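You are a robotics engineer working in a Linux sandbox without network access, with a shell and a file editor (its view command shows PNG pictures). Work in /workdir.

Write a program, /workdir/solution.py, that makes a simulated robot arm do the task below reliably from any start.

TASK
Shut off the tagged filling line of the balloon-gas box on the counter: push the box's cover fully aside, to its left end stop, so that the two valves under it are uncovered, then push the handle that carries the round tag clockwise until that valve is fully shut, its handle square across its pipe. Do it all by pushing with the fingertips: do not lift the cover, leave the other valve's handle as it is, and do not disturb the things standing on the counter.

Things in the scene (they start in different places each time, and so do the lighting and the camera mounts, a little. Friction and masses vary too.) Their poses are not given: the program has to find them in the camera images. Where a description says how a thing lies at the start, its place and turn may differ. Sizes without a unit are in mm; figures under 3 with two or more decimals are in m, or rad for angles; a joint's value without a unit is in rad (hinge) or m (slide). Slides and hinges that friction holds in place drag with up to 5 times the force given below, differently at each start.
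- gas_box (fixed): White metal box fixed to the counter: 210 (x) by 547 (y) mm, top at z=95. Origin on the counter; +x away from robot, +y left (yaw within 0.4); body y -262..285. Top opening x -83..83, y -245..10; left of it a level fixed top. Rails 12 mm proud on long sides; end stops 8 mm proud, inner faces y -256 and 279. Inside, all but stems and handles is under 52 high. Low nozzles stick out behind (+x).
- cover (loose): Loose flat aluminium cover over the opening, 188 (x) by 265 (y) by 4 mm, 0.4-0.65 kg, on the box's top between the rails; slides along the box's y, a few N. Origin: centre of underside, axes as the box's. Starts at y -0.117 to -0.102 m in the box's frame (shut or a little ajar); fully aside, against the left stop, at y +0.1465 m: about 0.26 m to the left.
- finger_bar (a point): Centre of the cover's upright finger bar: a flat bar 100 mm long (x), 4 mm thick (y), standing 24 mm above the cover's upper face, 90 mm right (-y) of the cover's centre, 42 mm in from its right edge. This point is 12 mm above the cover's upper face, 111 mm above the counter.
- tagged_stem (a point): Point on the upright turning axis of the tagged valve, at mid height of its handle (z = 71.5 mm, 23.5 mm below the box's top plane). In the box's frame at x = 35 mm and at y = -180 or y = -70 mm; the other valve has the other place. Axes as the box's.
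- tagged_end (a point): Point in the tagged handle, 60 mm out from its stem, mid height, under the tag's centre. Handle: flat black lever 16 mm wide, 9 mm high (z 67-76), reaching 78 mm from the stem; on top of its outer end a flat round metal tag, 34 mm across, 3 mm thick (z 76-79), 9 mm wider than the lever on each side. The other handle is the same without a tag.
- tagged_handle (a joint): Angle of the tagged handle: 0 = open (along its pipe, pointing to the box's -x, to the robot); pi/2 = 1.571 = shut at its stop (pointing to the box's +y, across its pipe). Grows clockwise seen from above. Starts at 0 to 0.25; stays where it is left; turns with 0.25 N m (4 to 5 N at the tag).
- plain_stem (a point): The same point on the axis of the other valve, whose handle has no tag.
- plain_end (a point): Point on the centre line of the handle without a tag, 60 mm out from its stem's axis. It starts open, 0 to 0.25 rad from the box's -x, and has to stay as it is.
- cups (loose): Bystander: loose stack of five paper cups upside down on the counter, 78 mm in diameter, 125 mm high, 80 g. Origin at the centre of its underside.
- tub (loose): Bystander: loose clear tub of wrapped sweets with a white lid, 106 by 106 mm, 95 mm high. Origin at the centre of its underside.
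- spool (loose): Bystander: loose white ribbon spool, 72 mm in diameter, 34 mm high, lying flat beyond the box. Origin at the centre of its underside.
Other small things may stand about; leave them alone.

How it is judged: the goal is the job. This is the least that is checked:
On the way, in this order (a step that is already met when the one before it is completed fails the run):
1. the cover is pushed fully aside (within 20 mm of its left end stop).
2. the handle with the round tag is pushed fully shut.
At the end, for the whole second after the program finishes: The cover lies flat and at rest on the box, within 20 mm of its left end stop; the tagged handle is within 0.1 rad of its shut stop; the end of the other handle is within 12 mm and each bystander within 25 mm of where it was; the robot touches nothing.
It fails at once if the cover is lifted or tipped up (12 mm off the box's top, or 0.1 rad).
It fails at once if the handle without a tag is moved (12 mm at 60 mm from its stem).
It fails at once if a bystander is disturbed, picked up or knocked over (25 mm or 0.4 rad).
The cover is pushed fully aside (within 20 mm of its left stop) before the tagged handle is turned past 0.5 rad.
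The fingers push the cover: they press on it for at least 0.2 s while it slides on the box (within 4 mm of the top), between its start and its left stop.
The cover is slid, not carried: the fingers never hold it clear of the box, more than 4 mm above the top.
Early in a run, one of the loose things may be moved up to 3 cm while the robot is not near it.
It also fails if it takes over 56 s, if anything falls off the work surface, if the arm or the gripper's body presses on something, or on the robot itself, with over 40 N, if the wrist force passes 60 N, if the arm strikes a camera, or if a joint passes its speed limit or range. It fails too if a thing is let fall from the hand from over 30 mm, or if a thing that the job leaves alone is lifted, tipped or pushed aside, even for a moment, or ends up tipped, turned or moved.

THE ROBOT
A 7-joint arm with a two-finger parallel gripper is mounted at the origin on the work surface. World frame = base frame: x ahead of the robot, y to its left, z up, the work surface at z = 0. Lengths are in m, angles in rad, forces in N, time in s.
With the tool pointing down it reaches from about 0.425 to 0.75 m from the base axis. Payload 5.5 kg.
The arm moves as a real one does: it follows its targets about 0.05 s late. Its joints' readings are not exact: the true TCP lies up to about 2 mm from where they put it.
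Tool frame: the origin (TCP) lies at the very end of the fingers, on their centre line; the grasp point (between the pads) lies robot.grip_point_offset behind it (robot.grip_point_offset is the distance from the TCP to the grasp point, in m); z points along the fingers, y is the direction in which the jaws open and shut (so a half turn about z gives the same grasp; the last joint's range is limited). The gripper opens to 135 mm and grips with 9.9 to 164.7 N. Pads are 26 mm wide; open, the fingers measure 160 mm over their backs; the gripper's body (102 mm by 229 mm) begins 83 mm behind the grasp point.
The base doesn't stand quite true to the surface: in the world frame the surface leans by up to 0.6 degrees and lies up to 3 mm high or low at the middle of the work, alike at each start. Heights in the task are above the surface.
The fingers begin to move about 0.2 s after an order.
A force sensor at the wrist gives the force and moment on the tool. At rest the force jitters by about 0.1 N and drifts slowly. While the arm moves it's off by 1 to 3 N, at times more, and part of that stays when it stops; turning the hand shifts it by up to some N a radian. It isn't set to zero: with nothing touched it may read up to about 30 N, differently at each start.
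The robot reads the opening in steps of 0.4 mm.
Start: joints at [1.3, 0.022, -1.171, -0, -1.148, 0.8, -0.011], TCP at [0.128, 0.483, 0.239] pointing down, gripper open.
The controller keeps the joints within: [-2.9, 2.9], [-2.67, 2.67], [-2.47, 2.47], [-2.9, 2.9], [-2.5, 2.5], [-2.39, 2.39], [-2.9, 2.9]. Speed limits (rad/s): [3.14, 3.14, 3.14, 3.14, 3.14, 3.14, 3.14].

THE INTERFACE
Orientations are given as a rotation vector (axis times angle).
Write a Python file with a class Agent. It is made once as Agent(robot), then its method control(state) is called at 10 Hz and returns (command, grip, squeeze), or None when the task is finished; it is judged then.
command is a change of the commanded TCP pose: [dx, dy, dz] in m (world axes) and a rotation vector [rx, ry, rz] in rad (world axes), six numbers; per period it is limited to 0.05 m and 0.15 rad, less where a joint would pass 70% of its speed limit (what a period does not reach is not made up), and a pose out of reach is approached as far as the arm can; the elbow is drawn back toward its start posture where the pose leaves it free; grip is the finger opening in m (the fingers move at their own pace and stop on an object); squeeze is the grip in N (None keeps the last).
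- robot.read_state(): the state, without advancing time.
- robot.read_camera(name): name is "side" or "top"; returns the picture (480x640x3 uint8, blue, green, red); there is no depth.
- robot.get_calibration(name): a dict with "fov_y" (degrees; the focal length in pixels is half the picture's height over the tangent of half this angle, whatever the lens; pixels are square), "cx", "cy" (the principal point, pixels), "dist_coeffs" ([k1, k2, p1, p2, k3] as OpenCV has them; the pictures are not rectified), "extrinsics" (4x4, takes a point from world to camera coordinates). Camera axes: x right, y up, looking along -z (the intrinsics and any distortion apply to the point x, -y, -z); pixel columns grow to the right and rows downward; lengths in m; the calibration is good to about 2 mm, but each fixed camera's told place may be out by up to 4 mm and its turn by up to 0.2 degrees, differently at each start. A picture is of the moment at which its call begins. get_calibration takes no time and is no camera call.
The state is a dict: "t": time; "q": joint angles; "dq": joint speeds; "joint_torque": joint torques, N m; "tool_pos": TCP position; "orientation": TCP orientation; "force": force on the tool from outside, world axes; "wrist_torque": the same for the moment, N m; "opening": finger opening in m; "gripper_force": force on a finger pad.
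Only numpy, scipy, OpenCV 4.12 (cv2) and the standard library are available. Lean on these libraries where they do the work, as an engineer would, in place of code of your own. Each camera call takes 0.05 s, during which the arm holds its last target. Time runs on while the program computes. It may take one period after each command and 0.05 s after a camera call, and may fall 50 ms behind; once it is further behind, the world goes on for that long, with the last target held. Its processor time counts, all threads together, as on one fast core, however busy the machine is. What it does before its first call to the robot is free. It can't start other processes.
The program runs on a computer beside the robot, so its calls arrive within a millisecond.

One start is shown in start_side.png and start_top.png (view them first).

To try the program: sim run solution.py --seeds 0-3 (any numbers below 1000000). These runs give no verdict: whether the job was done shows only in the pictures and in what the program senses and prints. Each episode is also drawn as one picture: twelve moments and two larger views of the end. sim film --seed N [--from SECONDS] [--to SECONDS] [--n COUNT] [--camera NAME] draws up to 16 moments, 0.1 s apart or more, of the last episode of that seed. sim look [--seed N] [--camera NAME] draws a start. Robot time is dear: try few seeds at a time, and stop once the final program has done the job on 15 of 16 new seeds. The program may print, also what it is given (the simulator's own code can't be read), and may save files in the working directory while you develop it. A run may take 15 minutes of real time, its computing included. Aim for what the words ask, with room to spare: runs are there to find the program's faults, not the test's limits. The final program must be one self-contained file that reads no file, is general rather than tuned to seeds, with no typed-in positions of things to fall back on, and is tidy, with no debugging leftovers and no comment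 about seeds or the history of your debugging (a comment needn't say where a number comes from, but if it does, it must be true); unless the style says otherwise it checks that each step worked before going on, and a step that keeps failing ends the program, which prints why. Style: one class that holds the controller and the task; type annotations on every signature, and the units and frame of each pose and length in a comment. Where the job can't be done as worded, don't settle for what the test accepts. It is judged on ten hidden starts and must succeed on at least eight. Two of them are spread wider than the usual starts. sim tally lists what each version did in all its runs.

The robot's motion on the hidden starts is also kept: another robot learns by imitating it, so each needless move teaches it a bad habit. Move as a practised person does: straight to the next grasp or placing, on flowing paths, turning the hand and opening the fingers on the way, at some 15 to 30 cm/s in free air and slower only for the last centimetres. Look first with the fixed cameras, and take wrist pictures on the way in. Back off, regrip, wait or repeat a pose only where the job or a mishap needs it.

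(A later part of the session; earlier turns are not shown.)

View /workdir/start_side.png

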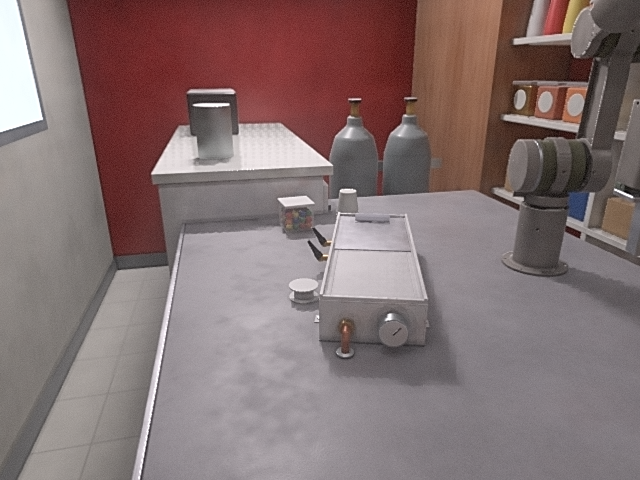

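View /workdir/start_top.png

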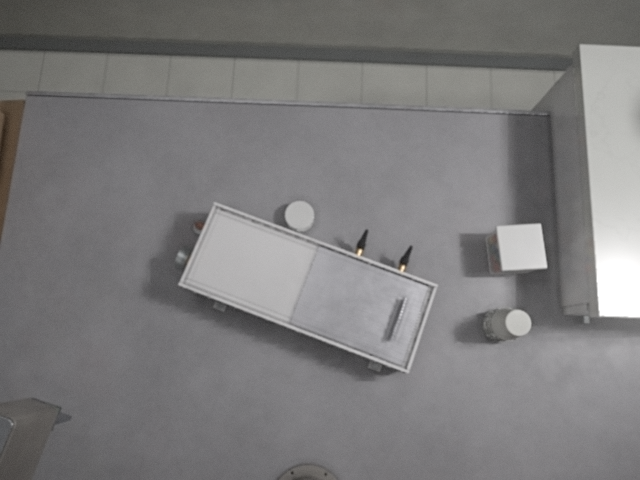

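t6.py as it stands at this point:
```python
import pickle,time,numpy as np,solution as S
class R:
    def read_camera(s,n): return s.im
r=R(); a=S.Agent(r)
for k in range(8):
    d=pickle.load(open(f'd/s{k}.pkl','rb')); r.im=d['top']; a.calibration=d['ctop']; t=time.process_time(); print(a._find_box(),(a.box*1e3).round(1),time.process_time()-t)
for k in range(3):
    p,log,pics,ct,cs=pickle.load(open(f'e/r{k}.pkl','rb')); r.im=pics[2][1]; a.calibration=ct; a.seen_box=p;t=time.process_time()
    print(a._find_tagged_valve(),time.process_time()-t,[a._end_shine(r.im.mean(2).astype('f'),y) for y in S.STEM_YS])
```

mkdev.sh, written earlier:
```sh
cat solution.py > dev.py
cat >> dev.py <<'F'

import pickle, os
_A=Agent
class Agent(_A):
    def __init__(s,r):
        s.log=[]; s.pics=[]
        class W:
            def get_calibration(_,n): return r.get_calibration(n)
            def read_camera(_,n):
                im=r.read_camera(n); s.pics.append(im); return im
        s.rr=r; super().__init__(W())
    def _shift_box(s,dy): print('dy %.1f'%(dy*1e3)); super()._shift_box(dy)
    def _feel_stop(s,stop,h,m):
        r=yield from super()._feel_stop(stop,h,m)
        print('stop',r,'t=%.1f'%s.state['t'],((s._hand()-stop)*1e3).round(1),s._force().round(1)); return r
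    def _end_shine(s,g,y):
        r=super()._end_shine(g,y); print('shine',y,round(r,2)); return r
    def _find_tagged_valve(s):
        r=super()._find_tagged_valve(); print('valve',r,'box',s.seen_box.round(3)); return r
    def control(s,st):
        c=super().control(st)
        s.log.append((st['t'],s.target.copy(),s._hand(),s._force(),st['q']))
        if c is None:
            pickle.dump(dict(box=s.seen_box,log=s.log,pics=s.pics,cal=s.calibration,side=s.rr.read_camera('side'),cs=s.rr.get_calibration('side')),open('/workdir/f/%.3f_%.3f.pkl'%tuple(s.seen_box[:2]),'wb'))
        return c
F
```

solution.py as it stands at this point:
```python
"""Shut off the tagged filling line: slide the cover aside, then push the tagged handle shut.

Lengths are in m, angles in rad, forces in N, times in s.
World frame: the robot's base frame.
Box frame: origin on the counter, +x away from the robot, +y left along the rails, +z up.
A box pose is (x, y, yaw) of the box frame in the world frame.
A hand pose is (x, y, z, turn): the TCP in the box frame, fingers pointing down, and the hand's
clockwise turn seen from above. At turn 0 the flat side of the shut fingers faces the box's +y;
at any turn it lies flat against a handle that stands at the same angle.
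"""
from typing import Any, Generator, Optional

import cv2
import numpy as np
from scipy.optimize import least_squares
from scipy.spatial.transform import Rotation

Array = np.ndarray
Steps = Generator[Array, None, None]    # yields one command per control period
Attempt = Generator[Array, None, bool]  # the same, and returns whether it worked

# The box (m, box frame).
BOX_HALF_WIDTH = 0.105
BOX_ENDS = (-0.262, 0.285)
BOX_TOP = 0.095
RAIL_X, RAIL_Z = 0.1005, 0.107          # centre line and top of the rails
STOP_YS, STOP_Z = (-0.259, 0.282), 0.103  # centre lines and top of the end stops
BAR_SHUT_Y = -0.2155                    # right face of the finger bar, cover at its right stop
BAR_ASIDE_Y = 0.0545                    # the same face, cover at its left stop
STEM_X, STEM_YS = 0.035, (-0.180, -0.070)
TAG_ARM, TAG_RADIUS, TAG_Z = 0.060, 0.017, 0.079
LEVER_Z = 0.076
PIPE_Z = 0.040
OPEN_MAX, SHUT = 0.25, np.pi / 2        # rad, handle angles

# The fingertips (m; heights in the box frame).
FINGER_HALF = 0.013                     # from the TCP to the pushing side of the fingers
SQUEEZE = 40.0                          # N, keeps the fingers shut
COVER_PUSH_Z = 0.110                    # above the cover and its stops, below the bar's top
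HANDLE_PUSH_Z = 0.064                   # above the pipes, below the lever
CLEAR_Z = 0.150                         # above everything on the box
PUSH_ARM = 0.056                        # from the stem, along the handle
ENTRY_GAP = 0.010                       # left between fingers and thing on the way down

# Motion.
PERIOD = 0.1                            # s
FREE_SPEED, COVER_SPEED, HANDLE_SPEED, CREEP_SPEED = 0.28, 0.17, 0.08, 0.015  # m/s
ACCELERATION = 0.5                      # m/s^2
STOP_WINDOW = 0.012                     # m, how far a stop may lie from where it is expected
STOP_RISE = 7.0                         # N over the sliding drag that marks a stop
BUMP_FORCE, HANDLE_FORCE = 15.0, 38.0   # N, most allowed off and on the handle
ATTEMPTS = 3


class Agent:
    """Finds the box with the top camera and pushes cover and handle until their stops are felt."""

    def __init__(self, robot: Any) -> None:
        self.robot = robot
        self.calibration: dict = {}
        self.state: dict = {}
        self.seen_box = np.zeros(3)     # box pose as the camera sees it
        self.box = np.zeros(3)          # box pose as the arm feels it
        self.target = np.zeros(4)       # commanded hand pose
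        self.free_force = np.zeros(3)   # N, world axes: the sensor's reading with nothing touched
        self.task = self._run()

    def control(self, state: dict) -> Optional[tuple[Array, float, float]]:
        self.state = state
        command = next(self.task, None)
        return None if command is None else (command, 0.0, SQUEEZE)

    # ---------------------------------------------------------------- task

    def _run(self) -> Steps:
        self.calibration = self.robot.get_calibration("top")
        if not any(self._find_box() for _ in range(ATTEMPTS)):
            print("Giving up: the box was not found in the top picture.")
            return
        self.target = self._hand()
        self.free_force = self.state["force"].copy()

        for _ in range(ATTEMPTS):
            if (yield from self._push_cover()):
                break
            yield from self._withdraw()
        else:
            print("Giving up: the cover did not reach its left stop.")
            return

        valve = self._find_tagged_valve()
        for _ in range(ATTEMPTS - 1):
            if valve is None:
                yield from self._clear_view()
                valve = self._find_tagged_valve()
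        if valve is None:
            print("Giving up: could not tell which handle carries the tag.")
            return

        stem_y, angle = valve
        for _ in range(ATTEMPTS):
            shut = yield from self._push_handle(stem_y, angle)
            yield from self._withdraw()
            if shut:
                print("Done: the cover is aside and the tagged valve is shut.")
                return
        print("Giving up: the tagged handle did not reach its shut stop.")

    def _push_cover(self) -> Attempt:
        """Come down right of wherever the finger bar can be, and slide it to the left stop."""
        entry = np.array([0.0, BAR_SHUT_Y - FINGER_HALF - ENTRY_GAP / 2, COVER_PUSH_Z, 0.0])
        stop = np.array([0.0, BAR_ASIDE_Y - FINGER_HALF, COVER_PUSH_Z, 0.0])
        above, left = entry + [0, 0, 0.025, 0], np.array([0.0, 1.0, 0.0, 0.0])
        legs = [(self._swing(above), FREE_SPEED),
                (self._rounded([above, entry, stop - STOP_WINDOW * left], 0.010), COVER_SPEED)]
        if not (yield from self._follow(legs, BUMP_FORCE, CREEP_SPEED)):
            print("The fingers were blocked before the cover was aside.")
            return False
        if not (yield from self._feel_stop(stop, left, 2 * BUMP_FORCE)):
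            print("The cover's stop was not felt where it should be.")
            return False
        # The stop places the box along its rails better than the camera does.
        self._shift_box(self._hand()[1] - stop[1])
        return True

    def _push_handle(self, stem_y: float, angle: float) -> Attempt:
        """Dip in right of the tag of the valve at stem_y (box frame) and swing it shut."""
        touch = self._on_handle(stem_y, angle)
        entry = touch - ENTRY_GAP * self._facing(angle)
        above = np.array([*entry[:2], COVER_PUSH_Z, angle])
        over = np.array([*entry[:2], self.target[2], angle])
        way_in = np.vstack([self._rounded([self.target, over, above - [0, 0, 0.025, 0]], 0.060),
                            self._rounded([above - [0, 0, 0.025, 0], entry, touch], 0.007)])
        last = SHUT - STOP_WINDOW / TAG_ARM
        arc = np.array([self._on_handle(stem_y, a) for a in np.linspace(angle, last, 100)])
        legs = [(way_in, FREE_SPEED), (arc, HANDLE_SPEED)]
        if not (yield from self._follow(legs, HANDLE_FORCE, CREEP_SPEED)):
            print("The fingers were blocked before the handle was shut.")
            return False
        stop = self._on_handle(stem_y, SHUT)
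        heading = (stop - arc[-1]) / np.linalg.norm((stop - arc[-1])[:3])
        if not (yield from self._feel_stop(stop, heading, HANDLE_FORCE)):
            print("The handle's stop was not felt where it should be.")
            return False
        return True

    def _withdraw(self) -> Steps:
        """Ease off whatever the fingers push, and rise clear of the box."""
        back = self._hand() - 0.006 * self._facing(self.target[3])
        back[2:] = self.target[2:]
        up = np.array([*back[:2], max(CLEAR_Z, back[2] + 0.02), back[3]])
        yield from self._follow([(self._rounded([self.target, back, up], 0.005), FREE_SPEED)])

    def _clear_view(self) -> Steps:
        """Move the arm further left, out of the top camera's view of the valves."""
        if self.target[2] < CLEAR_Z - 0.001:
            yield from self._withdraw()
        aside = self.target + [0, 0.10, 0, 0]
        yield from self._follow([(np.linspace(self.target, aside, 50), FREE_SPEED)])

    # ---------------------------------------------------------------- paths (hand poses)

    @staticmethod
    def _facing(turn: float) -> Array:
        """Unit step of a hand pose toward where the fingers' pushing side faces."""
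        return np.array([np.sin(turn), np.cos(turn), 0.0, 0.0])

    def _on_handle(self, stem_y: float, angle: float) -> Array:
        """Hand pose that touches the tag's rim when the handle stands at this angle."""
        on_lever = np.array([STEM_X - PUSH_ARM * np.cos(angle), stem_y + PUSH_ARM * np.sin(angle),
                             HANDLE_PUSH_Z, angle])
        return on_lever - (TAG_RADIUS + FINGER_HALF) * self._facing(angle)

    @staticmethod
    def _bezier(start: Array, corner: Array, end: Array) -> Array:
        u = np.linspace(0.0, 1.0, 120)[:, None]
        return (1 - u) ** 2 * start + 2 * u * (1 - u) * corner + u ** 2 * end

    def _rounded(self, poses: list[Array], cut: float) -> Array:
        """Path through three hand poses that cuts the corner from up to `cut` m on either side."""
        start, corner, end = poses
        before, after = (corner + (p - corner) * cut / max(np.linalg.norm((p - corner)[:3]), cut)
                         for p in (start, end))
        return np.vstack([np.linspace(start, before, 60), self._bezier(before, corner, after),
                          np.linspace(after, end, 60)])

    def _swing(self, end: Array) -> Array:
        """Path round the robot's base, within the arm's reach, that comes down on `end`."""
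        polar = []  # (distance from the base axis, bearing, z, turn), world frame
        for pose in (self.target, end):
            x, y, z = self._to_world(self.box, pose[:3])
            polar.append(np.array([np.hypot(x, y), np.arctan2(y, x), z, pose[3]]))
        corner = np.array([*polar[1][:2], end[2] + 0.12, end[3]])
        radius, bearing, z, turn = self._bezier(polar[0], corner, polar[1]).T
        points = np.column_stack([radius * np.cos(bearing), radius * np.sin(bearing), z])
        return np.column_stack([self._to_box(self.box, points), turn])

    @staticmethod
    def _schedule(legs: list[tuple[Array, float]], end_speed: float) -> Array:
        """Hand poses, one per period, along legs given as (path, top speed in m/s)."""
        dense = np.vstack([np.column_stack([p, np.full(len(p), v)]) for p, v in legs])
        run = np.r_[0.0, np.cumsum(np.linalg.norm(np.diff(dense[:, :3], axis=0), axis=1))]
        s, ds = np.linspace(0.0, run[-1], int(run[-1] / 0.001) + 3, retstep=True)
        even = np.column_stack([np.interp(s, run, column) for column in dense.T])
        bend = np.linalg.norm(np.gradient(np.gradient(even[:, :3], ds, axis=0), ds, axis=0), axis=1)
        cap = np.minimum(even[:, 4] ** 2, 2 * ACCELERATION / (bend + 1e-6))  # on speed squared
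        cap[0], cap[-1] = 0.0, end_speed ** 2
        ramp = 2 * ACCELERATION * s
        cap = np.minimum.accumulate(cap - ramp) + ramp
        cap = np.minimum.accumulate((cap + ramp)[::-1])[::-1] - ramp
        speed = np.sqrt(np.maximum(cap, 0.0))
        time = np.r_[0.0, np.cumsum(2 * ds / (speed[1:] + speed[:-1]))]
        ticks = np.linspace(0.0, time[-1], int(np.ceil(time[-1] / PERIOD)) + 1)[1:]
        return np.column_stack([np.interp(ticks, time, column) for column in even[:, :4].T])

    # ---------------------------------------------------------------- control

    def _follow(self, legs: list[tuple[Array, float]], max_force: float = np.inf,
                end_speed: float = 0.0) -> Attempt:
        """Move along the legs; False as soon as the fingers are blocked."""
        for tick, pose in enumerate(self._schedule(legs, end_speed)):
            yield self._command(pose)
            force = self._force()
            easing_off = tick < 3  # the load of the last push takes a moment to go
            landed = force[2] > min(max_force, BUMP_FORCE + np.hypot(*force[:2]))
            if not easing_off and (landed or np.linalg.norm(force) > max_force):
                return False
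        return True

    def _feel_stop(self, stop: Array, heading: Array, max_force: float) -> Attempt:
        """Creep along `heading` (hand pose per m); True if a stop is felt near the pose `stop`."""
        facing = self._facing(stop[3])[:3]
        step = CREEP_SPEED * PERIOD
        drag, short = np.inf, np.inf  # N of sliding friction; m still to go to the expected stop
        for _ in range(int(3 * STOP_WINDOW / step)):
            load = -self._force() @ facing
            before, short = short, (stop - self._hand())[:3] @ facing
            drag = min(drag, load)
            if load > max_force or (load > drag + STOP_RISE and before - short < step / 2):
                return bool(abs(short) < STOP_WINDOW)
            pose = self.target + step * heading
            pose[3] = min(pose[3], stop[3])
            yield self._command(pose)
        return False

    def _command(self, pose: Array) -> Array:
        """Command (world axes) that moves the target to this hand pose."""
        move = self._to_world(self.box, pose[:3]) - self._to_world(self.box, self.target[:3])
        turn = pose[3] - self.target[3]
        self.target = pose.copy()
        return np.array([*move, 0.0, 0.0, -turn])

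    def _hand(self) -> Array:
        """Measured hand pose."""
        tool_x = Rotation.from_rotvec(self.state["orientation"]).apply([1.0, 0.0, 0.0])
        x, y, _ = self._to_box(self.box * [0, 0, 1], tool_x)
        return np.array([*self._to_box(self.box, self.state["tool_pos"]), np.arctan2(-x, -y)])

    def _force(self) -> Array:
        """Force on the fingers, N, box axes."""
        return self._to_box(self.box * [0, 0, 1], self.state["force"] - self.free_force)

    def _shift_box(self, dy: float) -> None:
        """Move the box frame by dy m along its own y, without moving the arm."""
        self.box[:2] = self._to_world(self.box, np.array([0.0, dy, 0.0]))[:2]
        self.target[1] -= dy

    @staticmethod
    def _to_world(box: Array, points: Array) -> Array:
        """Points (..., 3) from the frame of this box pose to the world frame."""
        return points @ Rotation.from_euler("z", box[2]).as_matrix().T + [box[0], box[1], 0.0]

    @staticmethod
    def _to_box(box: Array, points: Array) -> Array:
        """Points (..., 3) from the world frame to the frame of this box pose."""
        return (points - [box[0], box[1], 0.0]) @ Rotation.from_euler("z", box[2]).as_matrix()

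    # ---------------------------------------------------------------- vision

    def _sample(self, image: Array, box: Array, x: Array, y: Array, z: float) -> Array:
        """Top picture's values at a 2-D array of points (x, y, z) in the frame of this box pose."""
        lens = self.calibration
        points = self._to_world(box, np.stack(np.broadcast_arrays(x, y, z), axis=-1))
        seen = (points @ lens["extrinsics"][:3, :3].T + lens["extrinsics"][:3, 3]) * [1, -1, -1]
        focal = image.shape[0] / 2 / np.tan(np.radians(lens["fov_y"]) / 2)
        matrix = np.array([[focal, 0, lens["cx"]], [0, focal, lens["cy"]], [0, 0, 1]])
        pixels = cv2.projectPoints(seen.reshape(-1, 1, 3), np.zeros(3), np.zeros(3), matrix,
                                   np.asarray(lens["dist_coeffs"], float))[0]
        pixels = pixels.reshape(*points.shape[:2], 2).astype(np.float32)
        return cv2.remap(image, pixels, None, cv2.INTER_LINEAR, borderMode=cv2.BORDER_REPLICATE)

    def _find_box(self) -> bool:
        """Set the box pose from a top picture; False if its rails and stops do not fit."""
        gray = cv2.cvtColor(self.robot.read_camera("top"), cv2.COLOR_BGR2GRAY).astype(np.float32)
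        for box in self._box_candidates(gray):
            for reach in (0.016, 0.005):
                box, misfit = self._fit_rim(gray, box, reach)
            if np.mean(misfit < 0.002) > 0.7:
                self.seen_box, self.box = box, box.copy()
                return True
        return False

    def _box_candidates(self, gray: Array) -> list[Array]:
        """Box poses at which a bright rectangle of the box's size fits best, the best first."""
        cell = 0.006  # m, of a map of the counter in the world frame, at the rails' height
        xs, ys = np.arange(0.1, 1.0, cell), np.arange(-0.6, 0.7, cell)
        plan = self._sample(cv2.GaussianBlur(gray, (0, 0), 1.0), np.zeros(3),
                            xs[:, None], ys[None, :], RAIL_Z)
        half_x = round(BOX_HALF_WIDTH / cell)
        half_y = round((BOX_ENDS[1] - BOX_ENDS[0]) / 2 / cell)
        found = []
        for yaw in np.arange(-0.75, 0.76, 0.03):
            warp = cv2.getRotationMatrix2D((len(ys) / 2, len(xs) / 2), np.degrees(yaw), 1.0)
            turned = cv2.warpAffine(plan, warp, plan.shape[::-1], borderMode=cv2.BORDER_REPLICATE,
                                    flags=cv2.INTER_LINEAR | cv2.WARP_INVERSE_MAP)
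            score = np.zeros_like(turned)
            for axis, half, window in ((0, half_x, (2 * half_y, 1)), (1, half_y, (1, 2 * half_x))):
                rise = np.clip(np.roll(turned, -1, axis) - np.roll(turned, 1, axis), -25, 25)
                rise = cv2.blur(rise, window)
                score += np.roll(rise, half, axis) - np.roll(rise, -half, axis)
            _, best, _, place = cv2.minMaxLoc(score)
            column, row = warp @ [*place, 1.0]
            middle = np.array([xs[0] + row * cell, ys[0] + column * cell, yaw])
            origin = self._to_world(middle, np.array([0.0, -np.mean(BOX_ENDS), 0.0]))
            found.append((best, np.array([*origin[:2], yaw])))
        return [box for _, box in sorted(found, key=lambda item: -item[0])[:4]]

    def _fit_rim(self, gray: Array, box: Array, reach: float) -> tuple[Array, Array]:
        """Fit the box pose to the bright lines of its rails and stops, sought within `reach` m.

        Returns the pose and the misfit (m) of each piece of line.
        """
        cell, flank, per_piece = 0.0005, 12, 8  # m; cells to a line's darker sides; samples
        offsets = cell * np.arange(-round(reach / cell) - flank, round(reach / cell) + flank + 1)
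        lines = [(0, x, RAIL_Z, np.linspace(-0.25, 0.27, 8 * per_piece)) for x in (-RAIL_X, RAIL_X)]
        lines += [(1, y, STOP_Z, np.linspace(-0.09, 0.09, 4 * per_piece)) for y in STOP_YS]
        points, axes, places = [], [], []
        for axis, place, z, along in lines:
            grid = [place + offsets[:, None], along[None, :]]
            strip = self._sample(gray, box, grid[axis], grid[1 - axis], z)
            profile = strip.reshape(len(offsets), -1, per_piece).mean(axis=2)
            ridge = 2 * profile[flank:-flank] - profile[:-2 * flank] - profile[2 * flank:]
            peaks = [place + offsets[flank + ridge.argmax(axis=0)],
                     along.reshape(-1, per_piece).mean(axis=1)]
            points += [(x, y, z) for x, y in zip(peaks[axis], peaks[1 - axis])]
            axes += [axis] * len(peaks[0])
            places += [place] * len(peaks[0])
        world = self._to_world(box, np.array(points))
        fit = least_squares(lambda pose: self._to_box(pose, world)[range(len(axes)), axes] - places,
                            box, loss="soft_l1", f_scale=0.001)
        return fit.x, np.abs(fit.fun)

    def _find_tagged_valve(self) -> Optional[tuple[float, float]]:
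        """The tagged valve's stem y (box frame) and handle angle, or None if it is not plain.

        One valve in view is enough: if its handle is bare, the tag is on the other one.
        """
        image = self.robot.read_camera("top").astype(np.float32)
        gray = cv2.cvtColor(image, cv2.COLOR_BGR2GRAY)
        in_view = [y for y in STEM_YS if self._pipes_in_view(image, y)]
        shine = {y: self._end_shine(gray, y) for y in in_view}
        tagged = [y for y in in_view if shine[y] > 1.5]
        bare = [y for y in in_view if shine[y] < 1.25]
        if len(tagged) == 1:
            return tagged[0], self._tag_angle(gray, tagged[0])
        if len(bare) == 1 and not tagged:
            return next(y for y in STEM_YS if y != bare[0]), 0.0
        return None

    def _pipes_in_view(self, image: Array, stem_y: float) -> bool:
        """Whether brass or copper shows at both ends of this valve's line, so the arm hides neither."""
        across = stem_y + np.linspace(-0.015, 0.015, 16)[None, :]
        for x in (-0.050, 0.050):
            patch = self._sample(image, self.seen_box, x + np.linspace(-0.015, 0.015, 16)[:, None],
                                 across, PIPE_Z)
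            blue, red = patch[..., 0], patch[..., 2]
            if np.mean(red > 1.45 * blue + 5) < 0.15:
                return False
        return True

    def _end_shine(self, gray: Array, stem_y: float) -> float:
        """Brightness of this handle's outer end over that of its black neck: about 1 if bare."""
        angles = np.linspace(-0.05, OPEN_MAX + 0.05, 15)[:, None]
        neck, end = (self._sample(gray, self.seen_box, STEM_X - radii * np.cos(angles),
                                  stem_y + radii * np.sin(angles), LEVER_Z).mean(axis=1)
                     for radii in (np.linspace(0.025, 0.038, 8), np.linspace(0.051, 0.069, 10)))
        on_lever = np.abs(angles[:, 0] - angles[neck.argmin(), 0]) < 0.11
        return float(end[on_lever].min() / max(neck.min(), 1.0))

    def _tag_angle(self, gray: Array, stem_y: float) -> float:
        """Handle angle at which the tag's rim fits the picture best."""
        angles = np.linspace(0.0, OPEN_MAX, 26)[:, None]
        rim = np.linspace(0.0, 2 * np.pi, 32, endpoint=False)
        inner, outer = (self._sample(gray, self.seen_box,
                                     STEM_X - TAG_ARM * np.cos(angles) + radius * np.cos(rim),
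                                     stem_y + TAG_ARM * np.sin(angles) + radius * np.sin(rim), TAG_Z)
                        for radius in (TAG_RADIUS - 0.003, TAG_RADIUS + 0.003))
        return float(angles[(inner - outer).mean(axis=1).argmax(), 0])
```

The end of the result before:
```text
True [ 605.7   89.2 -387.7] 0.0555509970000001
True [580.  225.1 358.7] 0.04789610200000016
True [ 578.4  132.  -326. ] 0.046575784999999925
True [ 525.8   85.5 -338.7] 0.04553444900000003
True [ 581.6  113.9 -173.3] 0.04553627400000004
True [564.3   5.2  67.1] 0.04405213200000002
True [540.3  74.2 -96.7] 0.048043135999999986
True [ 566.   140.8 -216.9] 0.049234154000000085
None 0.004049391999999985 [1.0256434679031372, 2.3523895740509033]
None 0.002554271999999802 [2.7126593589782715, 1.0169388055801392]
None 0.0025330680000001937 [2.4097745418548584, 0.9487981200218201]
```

```bash
cd /workdir; cat > t7.py <<'E'
import pickle,time,numpy as np,solution as S,cv2
a=S.Agent(None);o=[]
for k in range(3):
    p,log,pics,ct,cs=pickle.load(open(f'e/r{k}.pkl','rb')); im=pics[2][1].astype('f'); a.calibration=ct
    r=a._sample(im,p,np.arange(.12,-.12,-.001)[:,None],np.arange(.3,-.3,-.001)[None],.04)
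    w=r[...,2]/r[...,0]; o.append(np.hstack([r,np.dstack([np.clip((w-1)*255,0,255)]*3),np.dstack([(w>1.4)*255]*3)]))
cv2.imwrite('v.png',np.vstack(o))
E
python3 t7.py
```

View /workdir/v.png

```text
[ WARN:0@0.528] global loadsave.cpp:1063 imwrite_ Unsupported depth image for selected encoder is fallbacked to CV_8U.
```

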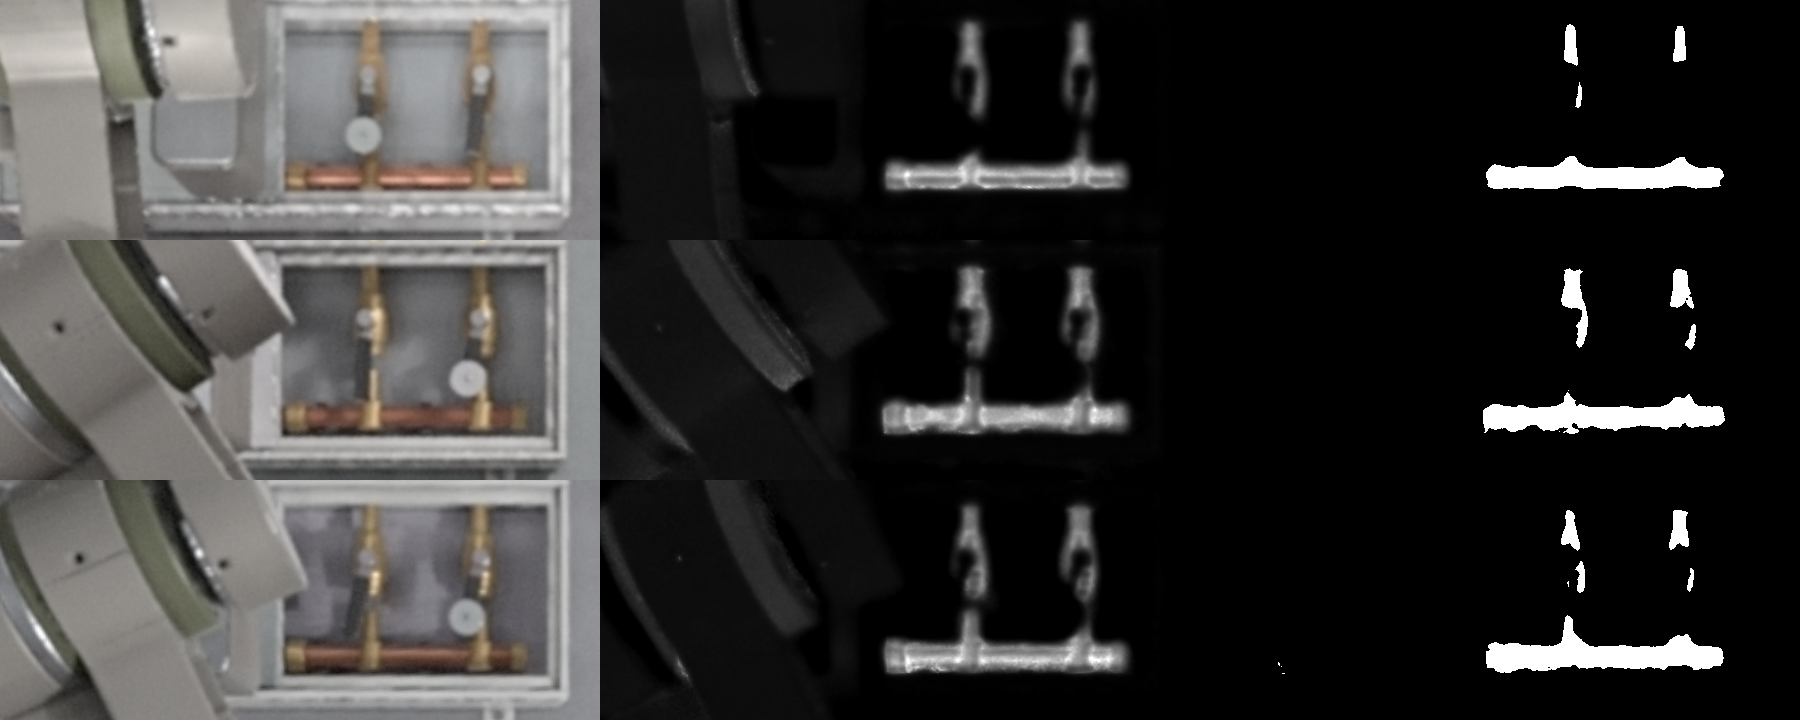

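```bash
cd /workdir; python3 - <<'E'
s=open('solution.py').read()
a=s.index("    def _pipes_in_view"); b=s.index("    def _tag_angle")
s=s[:a]+'''    def _pipes_in_view(self, image: Array, stem_y: float) -> bool:
        """Whether brass or copper shows at both ends of this valve's line, clear of the arm."""
        neutral = np.median(image[::8, ::8, 2] / (image[::8, ::8, 0] + 1))  # red over blue
        spread = np.linspace(-0.010, 0.010, 11)
        for x in PIPE_XS:
            patch = self._sample(image, self.seen_box, x + spread[:, None], stem_y + spread, PIPE_Z)
            if np.mean(patch[..., 2] > 1.3 * neutral * patch[..., 0]) < 0.25:
                return False
        return True

    def _end_shine(self, gray: Array, stem_y: float) -> float:
        """Brightness of this handle's outer end over that of its black neck: about 1 if bare.

        NaN if no black neck is to be seen.
        """
        angles = np.linspace(-0.05, OPEN_MAX + 0.05, 15)[:, None]
        neck, end = (self._sample(gray, self.seen_box, STEM_X - radii * np.cos(angles),
                                  stem_y + radii * np.sin(angles), LEVER_Z).mean(axis=1)
                     for radii in (np.linspace(0.025, 0.038, 8), np.linspace(0.051, 0.069, 10)))
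        white = np.median(self._sample(gray, self.seen_box, np.linspace(-0.09, 0.09, 30)[:, None],
                                       np.array(STOP_YS[:1]), STOP_Z))
        if neck.min() > 0.62 * white:
            return np.nan
        on_lever = np.abs(angles[:, 0] - angles[neck.argmin(), 0]) < 0.11
        return float(end[on_lever].min() / max(neck.min(), 1.0))

'''+s[b:]
s=s.replace("PIPE_Z = 0.040\n","PIPE_XS, PIPE_Z = (-0.057, 0.068), 0.040  # where a line's pipe shows beyond its handle\n")
open('solution.py','w').write(s)
E
python3 t6.py | tail -3; sh mkdev.sh; sim run dev.py --seeds 0-3
```

```text
(-0.07, 0.08) 0.00603619600000016 [1.0256434679031372, 2.3523895740509033]
(-0.18, 0.18) 0.0039999459999999765 [2.7126593589782715, 1.0169388055801392]
(-0.18, 0.23) 0.0036900210000001543 [2.4097745418548584, 0.9487981200218201]
seed 0: ran (12.25 s)
  peaks (forces smoothed over 0.04 s; joint_speed as a share of its limit): {'wrist_N': 17.47, 'joint_speed': 0.45}
  printed:
    stop True t=6.2 [-0.1 -0.8  0.5  2.2] [  5.3 -16.9   1.5]
    dy -0.8
    shine -0.18 2.63
    shine -0.07 0.99
    valve (-0.18, 0.19) box [ 0.606  0.089 -0.388]
    stop True t=9.9 [-3.5 -3.5 -1.8 -3.6] [-13.2  -3.7   9.9]
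    Done: the cover is aside and the tagged valve is shut.
seed 1: ran (12.15 s)
  peaks (forces smoothed over 0.04 s; joint_speed as a share of its limit): {'wrist_N': 20.89, 'joint_speed': 0.44}
  printed:
    stop True t=5.8 [ 0.8 -5.6  1.7  2.3] [ -5.7 -17.6   8.9]
    dy -5.6
    shine -0.18 1.03
    shine -0.07 2.32
    valve (-0.07, 0.07) box [0.58  0.225 0.359]
    stop True t=9.8 [ 1.9  2.  -3.7  3.6] [-16.7 -12.1   7.6]
    Done: the cover is aside and the tagged valve is shut.
seed 2: ran (11.65 s)
  peaks (forces smoothed over 0.04 s; joint_speed as a share of its limit): {'wrist_N': 23.68, 'joint_speed': 0.43}
  printed:
    stop True t=6.0 [-0.3 -0.8  0.5  2. ] [  4.6 -16.8   3.1]
    dy -0.8
    shine -0.18 0.96
    shine -0.07 2.72
    valve (-0.07, 0.1) box [ 0.578  0.132 -0.326]
    stop True t=9.3 [ -5.   -5.3  -1.6 -20.2] [-18.   -6.   14.4]
    Done: the cover is aside and the tagged valve is shut.
seed 3: ran (15.5 s)
  peaks (forces smoothed over 0.04 s; joint_speed as a share of its limit): {'wrist_N': 19.58, 'joint_speed': 0.44}
  printed:
    stop True t=7.0 [0.  4.2 0.6 1.6] [  0.5 -16.1  -1.8]
    dy 4.2
    shine -0.18 2.28
    shine -0.07 1.51
    valve None box [0.564 0.005 0.067]
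    shine -0.18 2.26
    shine -0.07 0.98
    valve (-0.18, 0.19) box [0.564 0.005 0.067]
    stop True t=13.2 [-0.1  1.5 -4.6  4. ] [-14.8 -12.7   2.4]
    Done: the cover is aside and the tagged valve is shut.
seed 0 drawn, picture: /workdir/pics/film_15_0.png
seed 1 drawn, picture: /workdir/pics/film_15_1.png
seed 2 drawn, picture: /workdir/pics/film_15_2.png
seed 3 drawn, picture: /workdir/pics/film_15_3.png
4 run
```

```bash
cd /workdir; cat > t8.py <<'E'
import pickle,sys,glob,numpy as np
np.set_printoptions(precision=1,suppress=True,linewidth=200)
d=pickle.load(open(glob.glob('f/'+sys.argv[1]+'*')[0],'rb'))
for t,tg,h,f,q in d['log']:
    if t>float(sys.argv[2]): print('%.2f'%t,tg*1e3,h*1e3,f)
E
python3 t8.py 0.578 3; python3 t8.py 0.580 5.5; python3 - <<'E'
import pickle,glob,numpy as np,cv2,solution as S
d=pickle.load(open(glob.glob('f/0.564*')[0],'rb'));a=S.Agent(None);a.calibration=d['cal']
cv2.imwrite('v.png',np.hstack([d['pics'][1]]+[a._sample(i,d['box'],np.arange(.12,-.12,-.0005)[:,None],np.arange(.04,-.28,-.0005)[None],.078) for i in d['pics'][1:]]))
E
```

View /workdir/v.png

View /workdir/pics/film_15_2.png

```text
3.05 [  -0.3 -231.5  147.    -0.2] [  -3.9 -211.2  177.6   -1.3] [ 0.5 -1.1  0.4]
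3.15 [   0.  -233.5  129.7    0. ] [  -0.7 -226.4  161.4    0.5] [ 0.9 -0.6  0.7]
3.25 [   0.  -233.2  116.9    0. ] [   0.6 -232.6  144.6    1.3] [ 0.  -0.9  0.1]
3.35 [   0.  -227.5  110.5    0. ] [   1.2 -233.2  129.5    0.9] [ 1.  -0.7  0.5]
3.45 [   0.  -215.1  110.     0. ] [   1.2 -231.7  117.9   -0.2] [-0.2 -0.6 -0.5]
3.55 [   0.  -198.7  110.     0. ] [   0.6 -222.8  112.7    3.1] [ 0.3 -0.5  0.3]
3.65 [   0.  -181.9  110.     0. ] [  -1.1 -207.9  109.     2.6] [ 0.9  0.2 -0.7]
3.75 [   0.  -165.1  110.     0. ] [  -0.6 -190.5  107.7    1.2] [-0.7 -1.7  1.9]
3.85 [   0.  -148.3  110.     0. ] [   1.2 -173.   107.7    0.7] [ 0.6 -1.1  1.6]
3.95 [   0.  -131.5  110.     0. ] [   0.9 -156.1  107.6    0.5] [ 0.3 -1.2  0.7]
4.05 [   0.  -114.6  110.     0. ] [   0.7 -139.3  107.6    0.7] [ 1.5 -1.4 -1.5]
4.15 [  0.  -97.8 110.    0. ] [   0.4 -122.3  108.1    0.7] [-0.5 -1.6 -1. ]
4.25 [  0. -81. 110.   0.] [   0.3 -105.2  109.     0.5] [ 0.6 -0.9 -0.8]
4.35 [  0.  -64.2 110.    0. ] [  0.3 -88.  109.7   0.2] [-0.  -1.1 -1.1]
4.45 [  0.  -47.4 110.    0. ] [  0.2 -71.  110.1   0. ] [ 0.1 -0.4 -0.9]
4.55 [  0.  -30.6 110.    0. ] [  0.2 -54.1 110.3  -0.1] [ 0.1 -1.  -0.9]
4.65 [  0.  -13.7 110.    0. ] [  0.1 -37.2 110.4  -0.1] [ 0.4 -1.8 -0.5]
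4.75 [  0.   3. 110.   0.] [  0.1 -20.4 110.5  -0.1] [ 0.4 -1.1 -1. ]
4.85 [  0.   16.7 110.    0. ] [  0.1  -3.6 110.5  -0.1] [ 0.2 -0.8 -1.3]
4.95 [  0.   25.6 110.    0. ] [  0.1  11.7 110.5  -0.4] [ 0.2 -1.  -1.2]
5.05 [  0.   29.5 110.    0. ] [  0.   22.8 110.5  -0.6] [-0.2 -0.9 -1.1]
5.15 [  0.  31. 110.   0.] [ -0.   28.7 110.5  -0.6] [ 0.2 -1.3 -0.9]
5.25 [  0.   32.5 110.    0. ] [ -0.1  30.9 110.5  -0.2] [ 0.  -1.1 -0.7]
5.35 [  0.  34. 110.   0.] [ -0.1  32.1 110.5   0.3] [-0.2 -1.3 -0.7]
5.45 [  0.   35.5 110.    0. ] [  0.   33.6 110.5   0.4] [-0.2 -1.3 -0.8]
5.55 [  0.  37. 110.   0.] [  0.1  35.1 110.6   0.3] [-0.3 -1.3 -0.8]
5.65 [  0.   38.5 110.    0. ] [  0.   36.6 110.6   0.2] [-0.1 -1.  -1. ]
5.75 [  0.  40. 110.   0.] [  0.   38.2 110.5   0.2] [ 0.2 -1.5 -0.8]
5.85 [  0.   41.5 110.    0. ] [  0.   39.7 110.5   0.1] [ 0.  -1.6 -0.6]
5.95 [  0.  43. 110.   0.] [ -0.1  40.7 110.5   0.5] [  3.2 -10.5   1.4]
6.05 [ -0.4  41.4 110.    1.6] [ -0.3  41.5 110.5   2. ] [  4.6 -16.8   3.1]
6.20 [ -1.5  34.5 110.    6.3] [ -0.3  41.5 110.5   2.5] [  3.4 -14.4   3. ]
6.30 [ -3.5  22.9 110.   14.1] [ -1.3  40.1 110.4   3.6] [ 0.7  0.7 -0. ]
6.40 [ -6.2   6.7 110.   25.1] [ -2.7  32.1 110.    7.9] [ 0.   0.3 -0.2]
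6.50 [ -9.7 -14.2 110.   39.1] [ -5.4  17.  110.   17.8] [ 0.2 -0.6  0.1]
6.60 [-13.9 -39.5 110.   56.3] [ -8.4  -2.1 110.2  30.9] [ 0.1 -0.9 -0.2]
6.70 [-18.1 -64.7 109.2  73.3] [-12.  -25.5 110.4  46.8] [ 0.7  0.6 -0.7]
6.80 [-21.5 -85.1 105.3  87.1] [-16.2 -51.1 110.1  64.3] [ 1.2  0.7 -0.1]
6.90 [-23.8 -99.   97.6  96.5] [-20.  -73.9 108.   80. ] [-0.2 -0.8  0.5]
7.00 [ -24.7 -104.2   86.1  100. ] [-22.7 -90.9 102.2  91.6] [ 0.6 -0.7  0.5]
7.10 [ -24.7 -104.2   73.3  100. ] [ -24.5 -100.3   92.4   97.9] [ 0.  -0.4  0.8]
7.20 [ -24.5 -102.1   65.4  100. ] [ -26.9 -103.8   80.    99.2] [-1.  -0.8 -0.2]
7.30 [-23.8 -94.4  64.  101.9] [ -25.1 -103.1   72.1   99.2] [ 0.5 -0.1  0.8]
7.40 [-26.1 -87.3  64.  216.7] [-23.7 -99.7  66.9 102.2] [ 0.2 -0.5  0.1]
7.50 [-27.8 -79.7  64.  338.8] [-26.  -93.5  63.4 168.9] [ 2.3 -9.3  6.6]
7.60 [-28.5 -72.   64.  460.9] [-28.2 -86.8  63.  286.7] [ -2.9 -10.4  11.5]
7.70 [-28.3 -64.2  64.  582.9] [-29.5 -79.1  62.7 408.4] [-6.8 -9.2 10. ]
7.80 [-27.1 -56.6  64.  705. ] [-30.1 -71.5  62.6 530.3] [-8.6 -8.7 11.5]
7.90 [-25.  -49.1  64.  827.1] [-29.6 -63.8  62.6 652. ] [-10.1  -8.5  11.4]
8.00 [-22.  -41.9  64.  949.1] [-28.1 -56.2  62.6 773.7] [-10.4  -6.   11.8]
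8.10 [ -18.2  -35.2   64.  1071.2] [-25.5 -48.8  62.5 895.5] [-10.5  -4.8  12.2]
8.20 [ -13.5  -29.    64.  1193.3] [ -22.   -41.7   62.6 1017.4] [-11.   -3.6  10.5]
8.30 [  -8.4  -23.6   64.  1310.8] [ -17.5  -35.1   62.6 1139.3] [-11.1  -2.5   9.4]
8.40 [  -5.5  -21.1   64.  1370.8] [ -12.3  -29.2   62.6 1259. ] [-9.2 -3.5  8.6]
8.50 [  -4.3  -20.2   64.  1394.4] [  -7.9  -25.3   62.6 1344.5] [-7.6 -6.1  8.3]
8.60 [  -3.   -19.4   64.  1418.1] [  -5.9  -23.8   62.6 1385.1] [-8.2 -4.9  8.2]
8.70 [  -1.8  -18.6   64.  1441.7] [  -4.8  -23.    62.6 1409.2] [-8.8 -4.1  8.3]
8.80 [  -0.5  -17.7   64.  1465.4] [  -3.6  -22.2   62.6 1432.8] [-8.4 -4.3  8.4]
8.90 [   0.7  -16.9   64.  1489. ] [  -2.3  -21.4   62.6 1456.5] [-8.5 -4.   8.3]
9.00 [   1.9  -16.1   64.  1512.7] [  -1.1  -20.6   62.6 1480.2] [-8.9 -4.7  8.4]
9.10 [   3.2  -15.2   64.  1536.3] [   0.1  -19.8   62.6 1503.9] [-8.7 -5.1  8.7]
9.20 [   4.4  -14.4   64.  1560. ] [   0.1  -19.5   62.4 1527.3] [-14.2  -5.4  11.4]
9.30 [   2.4  -15.3   64.  1560. ] [   0.   -19.3   62.4 1550.6] [-18.   -6.   14.4]
9.40 [  -3.4  -18.1   64.3 1560. ] [  -0.1  -19.1   62.3 1560.9] [-17.3  -6.5  15.2]
9.50 [  -6.   -19.3   69.8 1560. ] [  -0.9  -19.4   62.3 1561.6] [-0.3 -0.7 -0.2]
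9.60 [  -6.   -19.3   80.4 1560. ] [  -1.9  -19.5   65.4 1562. ] [ 0.3 -0.7 -0.7]
9.70 [  -6.   -19.3   95.5 1560. ] [  -3.7  -19.7   71.4 1561.5] [ 0.3 -0.5 -1.5]
9.80 [  -6.   -19.3  114.2 1560. ] [  -5.5  -20.    84.6 1560.9] [-0.3 -1.  -0.9]
9.90 [  -6.   -19.3  129.9 1560. ] [  -5.4  -19.6  103.7 1560.4] [-0.  -0.8 -0.3]
10.00 [  -6.   -19.3  141.1 1560. ] [  -4.9  -19.1  122.  1560.2] [-0.6 -0.2  0.9]
10.10 [  -6.   -19.3  147.7 1560. ] [  -5.2  -19.1  136.1 1560. ] [ 0.4 -0.6 -0. ]
10.20 [  -6.   -19.3  150.  1560. ] [  -5.4  -19.1  145.2 1559.8] [-0.2 -0.8  0.3]
10.30 [  -6.   -19.3  150.  1560. ] [  -5.5  -19.1  149.6 1559.8] [ 0.2 -0.4 -0.2]
5.55 [  0.   35.5 110.    0. ] [ -0.5  33.4 111.2   0.5] [ 0.5 -0.6 -0.6]
5.65 [  0.  37. 110.   0.] [  0.2  35.  111.8   0.4] [ 0.1 -0.7  0.8]
5.75 [  0.   38.5 110.    0. ] [  0.6  35.9 111.7   0.9] [ -2.5 -14.2   6.6]
5.85 [ -0.4  41.7 110.    1.1] [  0.8  41.5 111.7   2.3] [ -5.7 -17.6   8.9]
6.00 [ -1.5  34.6 110.    4.4] [  0.8  41.5 111.7   2.9] [ -5.4 -16.4   8.7]
6.10 [ -3.4  22.7 110.   10. ] [  0.9  39.9 111.7   4.3] [0.9 1.6 0.4]
6.20 [ -6.    6.  110.   17.8] [ -0.8  31.2 110.3   4.7] [ 0.3  1.8 -0. ]
6.30 [ -9.4 -15.5 110.   27.8] [ -3.6  15.8 109.5  11.6] [ 0.8  0.8 -0.7]
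6.40 [-13.5 -41.5 110.   39.9] [ -6.9  -4.6 109.8  21.9] [0.8 1.4 0.6]
6.50 [-17.5 -67.  109.1  51.8] [-10.7 -29.  109.9  33.7] [ 0.7  0.  -0.3]
6.60 [-20.7 -87.5 105.1  61.4] [-14.8 -55.2 109.6  46.5] [ 0.6  0.4 -0.4]
6.70 [ -22.9 -101.3   97.1   67.8] [-18.4 -78.3 107.2  57.8] [-1.  -0.8  0.8]
6.80 [ -23.7 -106.    85.3   70. ] [-22.1 -95.3 101.2  65.8] [ 0.6  0.5 -0.6]
6.90 [ -23.7 -106.    72.4   70. ] [ -25.1 -104.2   92.1   70.1] [-0.  -0.1 -0.4]
7.00 [ -23.5 -103.3   65.    70. ] [ -24.  -106.4   81.9   70.6] [0.3 0.2 1.3]
7.10 [-23.2 -95.5  64.   78.2] [ -23.4 -106.5   71.8   70.6] [ 0.2  0.6 -0. ]
7.20 [-25.8 -88.3  64.  200.2] [ -23.7 -102.3   66.6   77.1] [-0.3 -0.1 -0.4]
7.30 [-27.6 -80.6  64.  323.9] [-24.5 -94.7  63.  148.6] [ -2.4 -12.7   8.8]
7.40 [-28.5 -72.8  64.  447.7] [-26.8 -88.   61.7 271. ] [ -6.6 -11.2  10.7]
7.50 [-28.3 -65.   64.  571.4] [-28.6 -80.3  61.5 395.1] [ -7.5 -10.2  12.2]
7.60 [-27.2 -57.2  64.  695.1] [-29.4 -72.4  61.4 518.8] [-8.5 -8.8 10.4]
7.70 [-25.2 -49.6  64.  818.8] [-29.1 -64.4  61.2 642.2] [-10.9  -7.9  12.5]
7.80 [-22.2 -42.3  64.  942.5] [-28.3 -56.5  61.2 766. ] [-7.  -8.5 10.2]
7.90 [ -18.3  -35.5   64.  1066.3] [-27.1 -49.2  61.3 890.2] [ -2.4 -10.9   2.3]
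8.00 [ -13.7  -29.2   64.  1190. ] [ -24.   -42.1   61.  1013.5] [-10.3  -5.2   5.9]
8.10 [  -8.4  -23.7   64.  1309.5] [ -20.1  -35.1   60.9 1136.4] [-12.5  -2.7   7.9]
8.20 [  -5.5  -21.1   64.  1370.8] [ -15.6  -28.9   60.8 1257.1] [-13.1   0.7   7.7]
8.30 [  -4.3  -20.2   64.  1394.4] [ -11.7  -24.5   60.8 1343.1] [-13.8   2.3   9.1]
8.40 [  -3.   -19.4   64.  1418.1] [  -9.8  -22.7   60.7 1383.6] [-13.7   3.3   8.9]
8.50 [  -1.8  -18.6   64.  1441.7] [  -8.8  -21.8   60.7 1407.7] [-14.3   4.5   9.2]
8.60 [  -0.5  -17.7   64.  1465.4] [  -7.5  -20.6   60.7 1431.3] [-13.9   4.4   8.4]
8.70 [   0.7  -16.9   64.  1489. ] [  -6.1  -19.5   60.7 1454.9] [-14.    4.5   8.4]
8.80 [   1.9  -16.1   64.  1512.7] [  -4.9  -18.5   60.7 1478.4] [-13.9   5.3   8.4]
8.90 [   3.2  -15.2   64.  1536.3] [  -3.6  -17.6   60.7 1502. ] [-14.2   5.6   8.4]
9.00 [   4.4  -14.4   64.  1560. ] [  -2.3  -16.7   60.7 1525.6] [-13.8   5.9   8.1]
9.10 [   5.7  -13.5   64.  1570.8] [  -1.   -15.8   60.7 1549.1] [-13.6   5.8   8. ]
9.20 [   6.9  -12.7   64.  1570.8] [   0.4  -14.9   60.7 1565.6] [-12.8   5.3   8.2]
9.30 [   8.2  -11.9   64.  1570.8] [   2.1  -14.3   60.7 1570.9] [-8.2  0.4  2. ]
9.40 [   9.4  -11.    64.  1570.8] [   3.3  -13.8   60.4 1571.8] [-11.6  -0.    4.3]
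9.50 [  10.7  -10.2   64.  1570.8] [   4.7  -13.3   60.5 1572.2] [-10.8  -1.6   3.9]
9.60 [  11.9   -9.4   64.  1570.8] [   6.1  -12.7   60.5 1572.6] [-10.2  -2.9   3.7]
9.70 [  13.1   -8.5   64.  1570.8] [   6.7  -12.2   60.4 1573.3] [-12.9  -7.5   5.4]
9.80 [  10.9   -9.2   64.  1570.8] [   6.9  -12.    60.3 1574.4] [-16.7 -12.1   7.6]
9.90 [   4.5  -11.    64.1 1570.8] [   6.8  -11.9   60.3 1574.8] [-16.3 -11.4   7.1]
10.00 [   0.9  -12.    68.9 1570.8] [   5.7  -11.7   60.1 1574.7] [-0.7 -0.5 -0.4]
10.10 [   0.9  -12.    79.2 1570.8] [   3.9  -11.7   63.3 1573.4] [-0.2 -0.2 -0.4]
10.20 [   0.9  -12.    94.2 1570.8] [   2.3  -11.6   69.7 1571.9] [ 0.2  0.1 -1.2]
10.30 [   0.9  -12.   113.2 1570.8] [   1.   -11.6   82.7 1571.4] [ 0.2 -0.7 -0.9]
10.40 [   0.9  -12.   129.3 1570.8] [   1.2  -11.6  102.1 1571.2] [-0.1 -0.  -0.2]
10.50 [   0.9  -12.   140.8 1570.8] [   2.   -11.6  120.8 1571.2] [0.5 0.1 0. ]
10.60 [   0.9  -12.   147.7 1570.8] [   1.8  -11.6  135.3 1571.2] [ 0.6  0.  -0.1]
10.70 [   0.9  -12.   150.  1570.8] [   1.5  -11.6  144.8 1571.2] [-0.5  0.2  0.5]
10.80 [   0.9  -12.   150.  1570.8] [   1.4  -11.6  149.3 1570.5] [-0.3  0.3  0.4]
```

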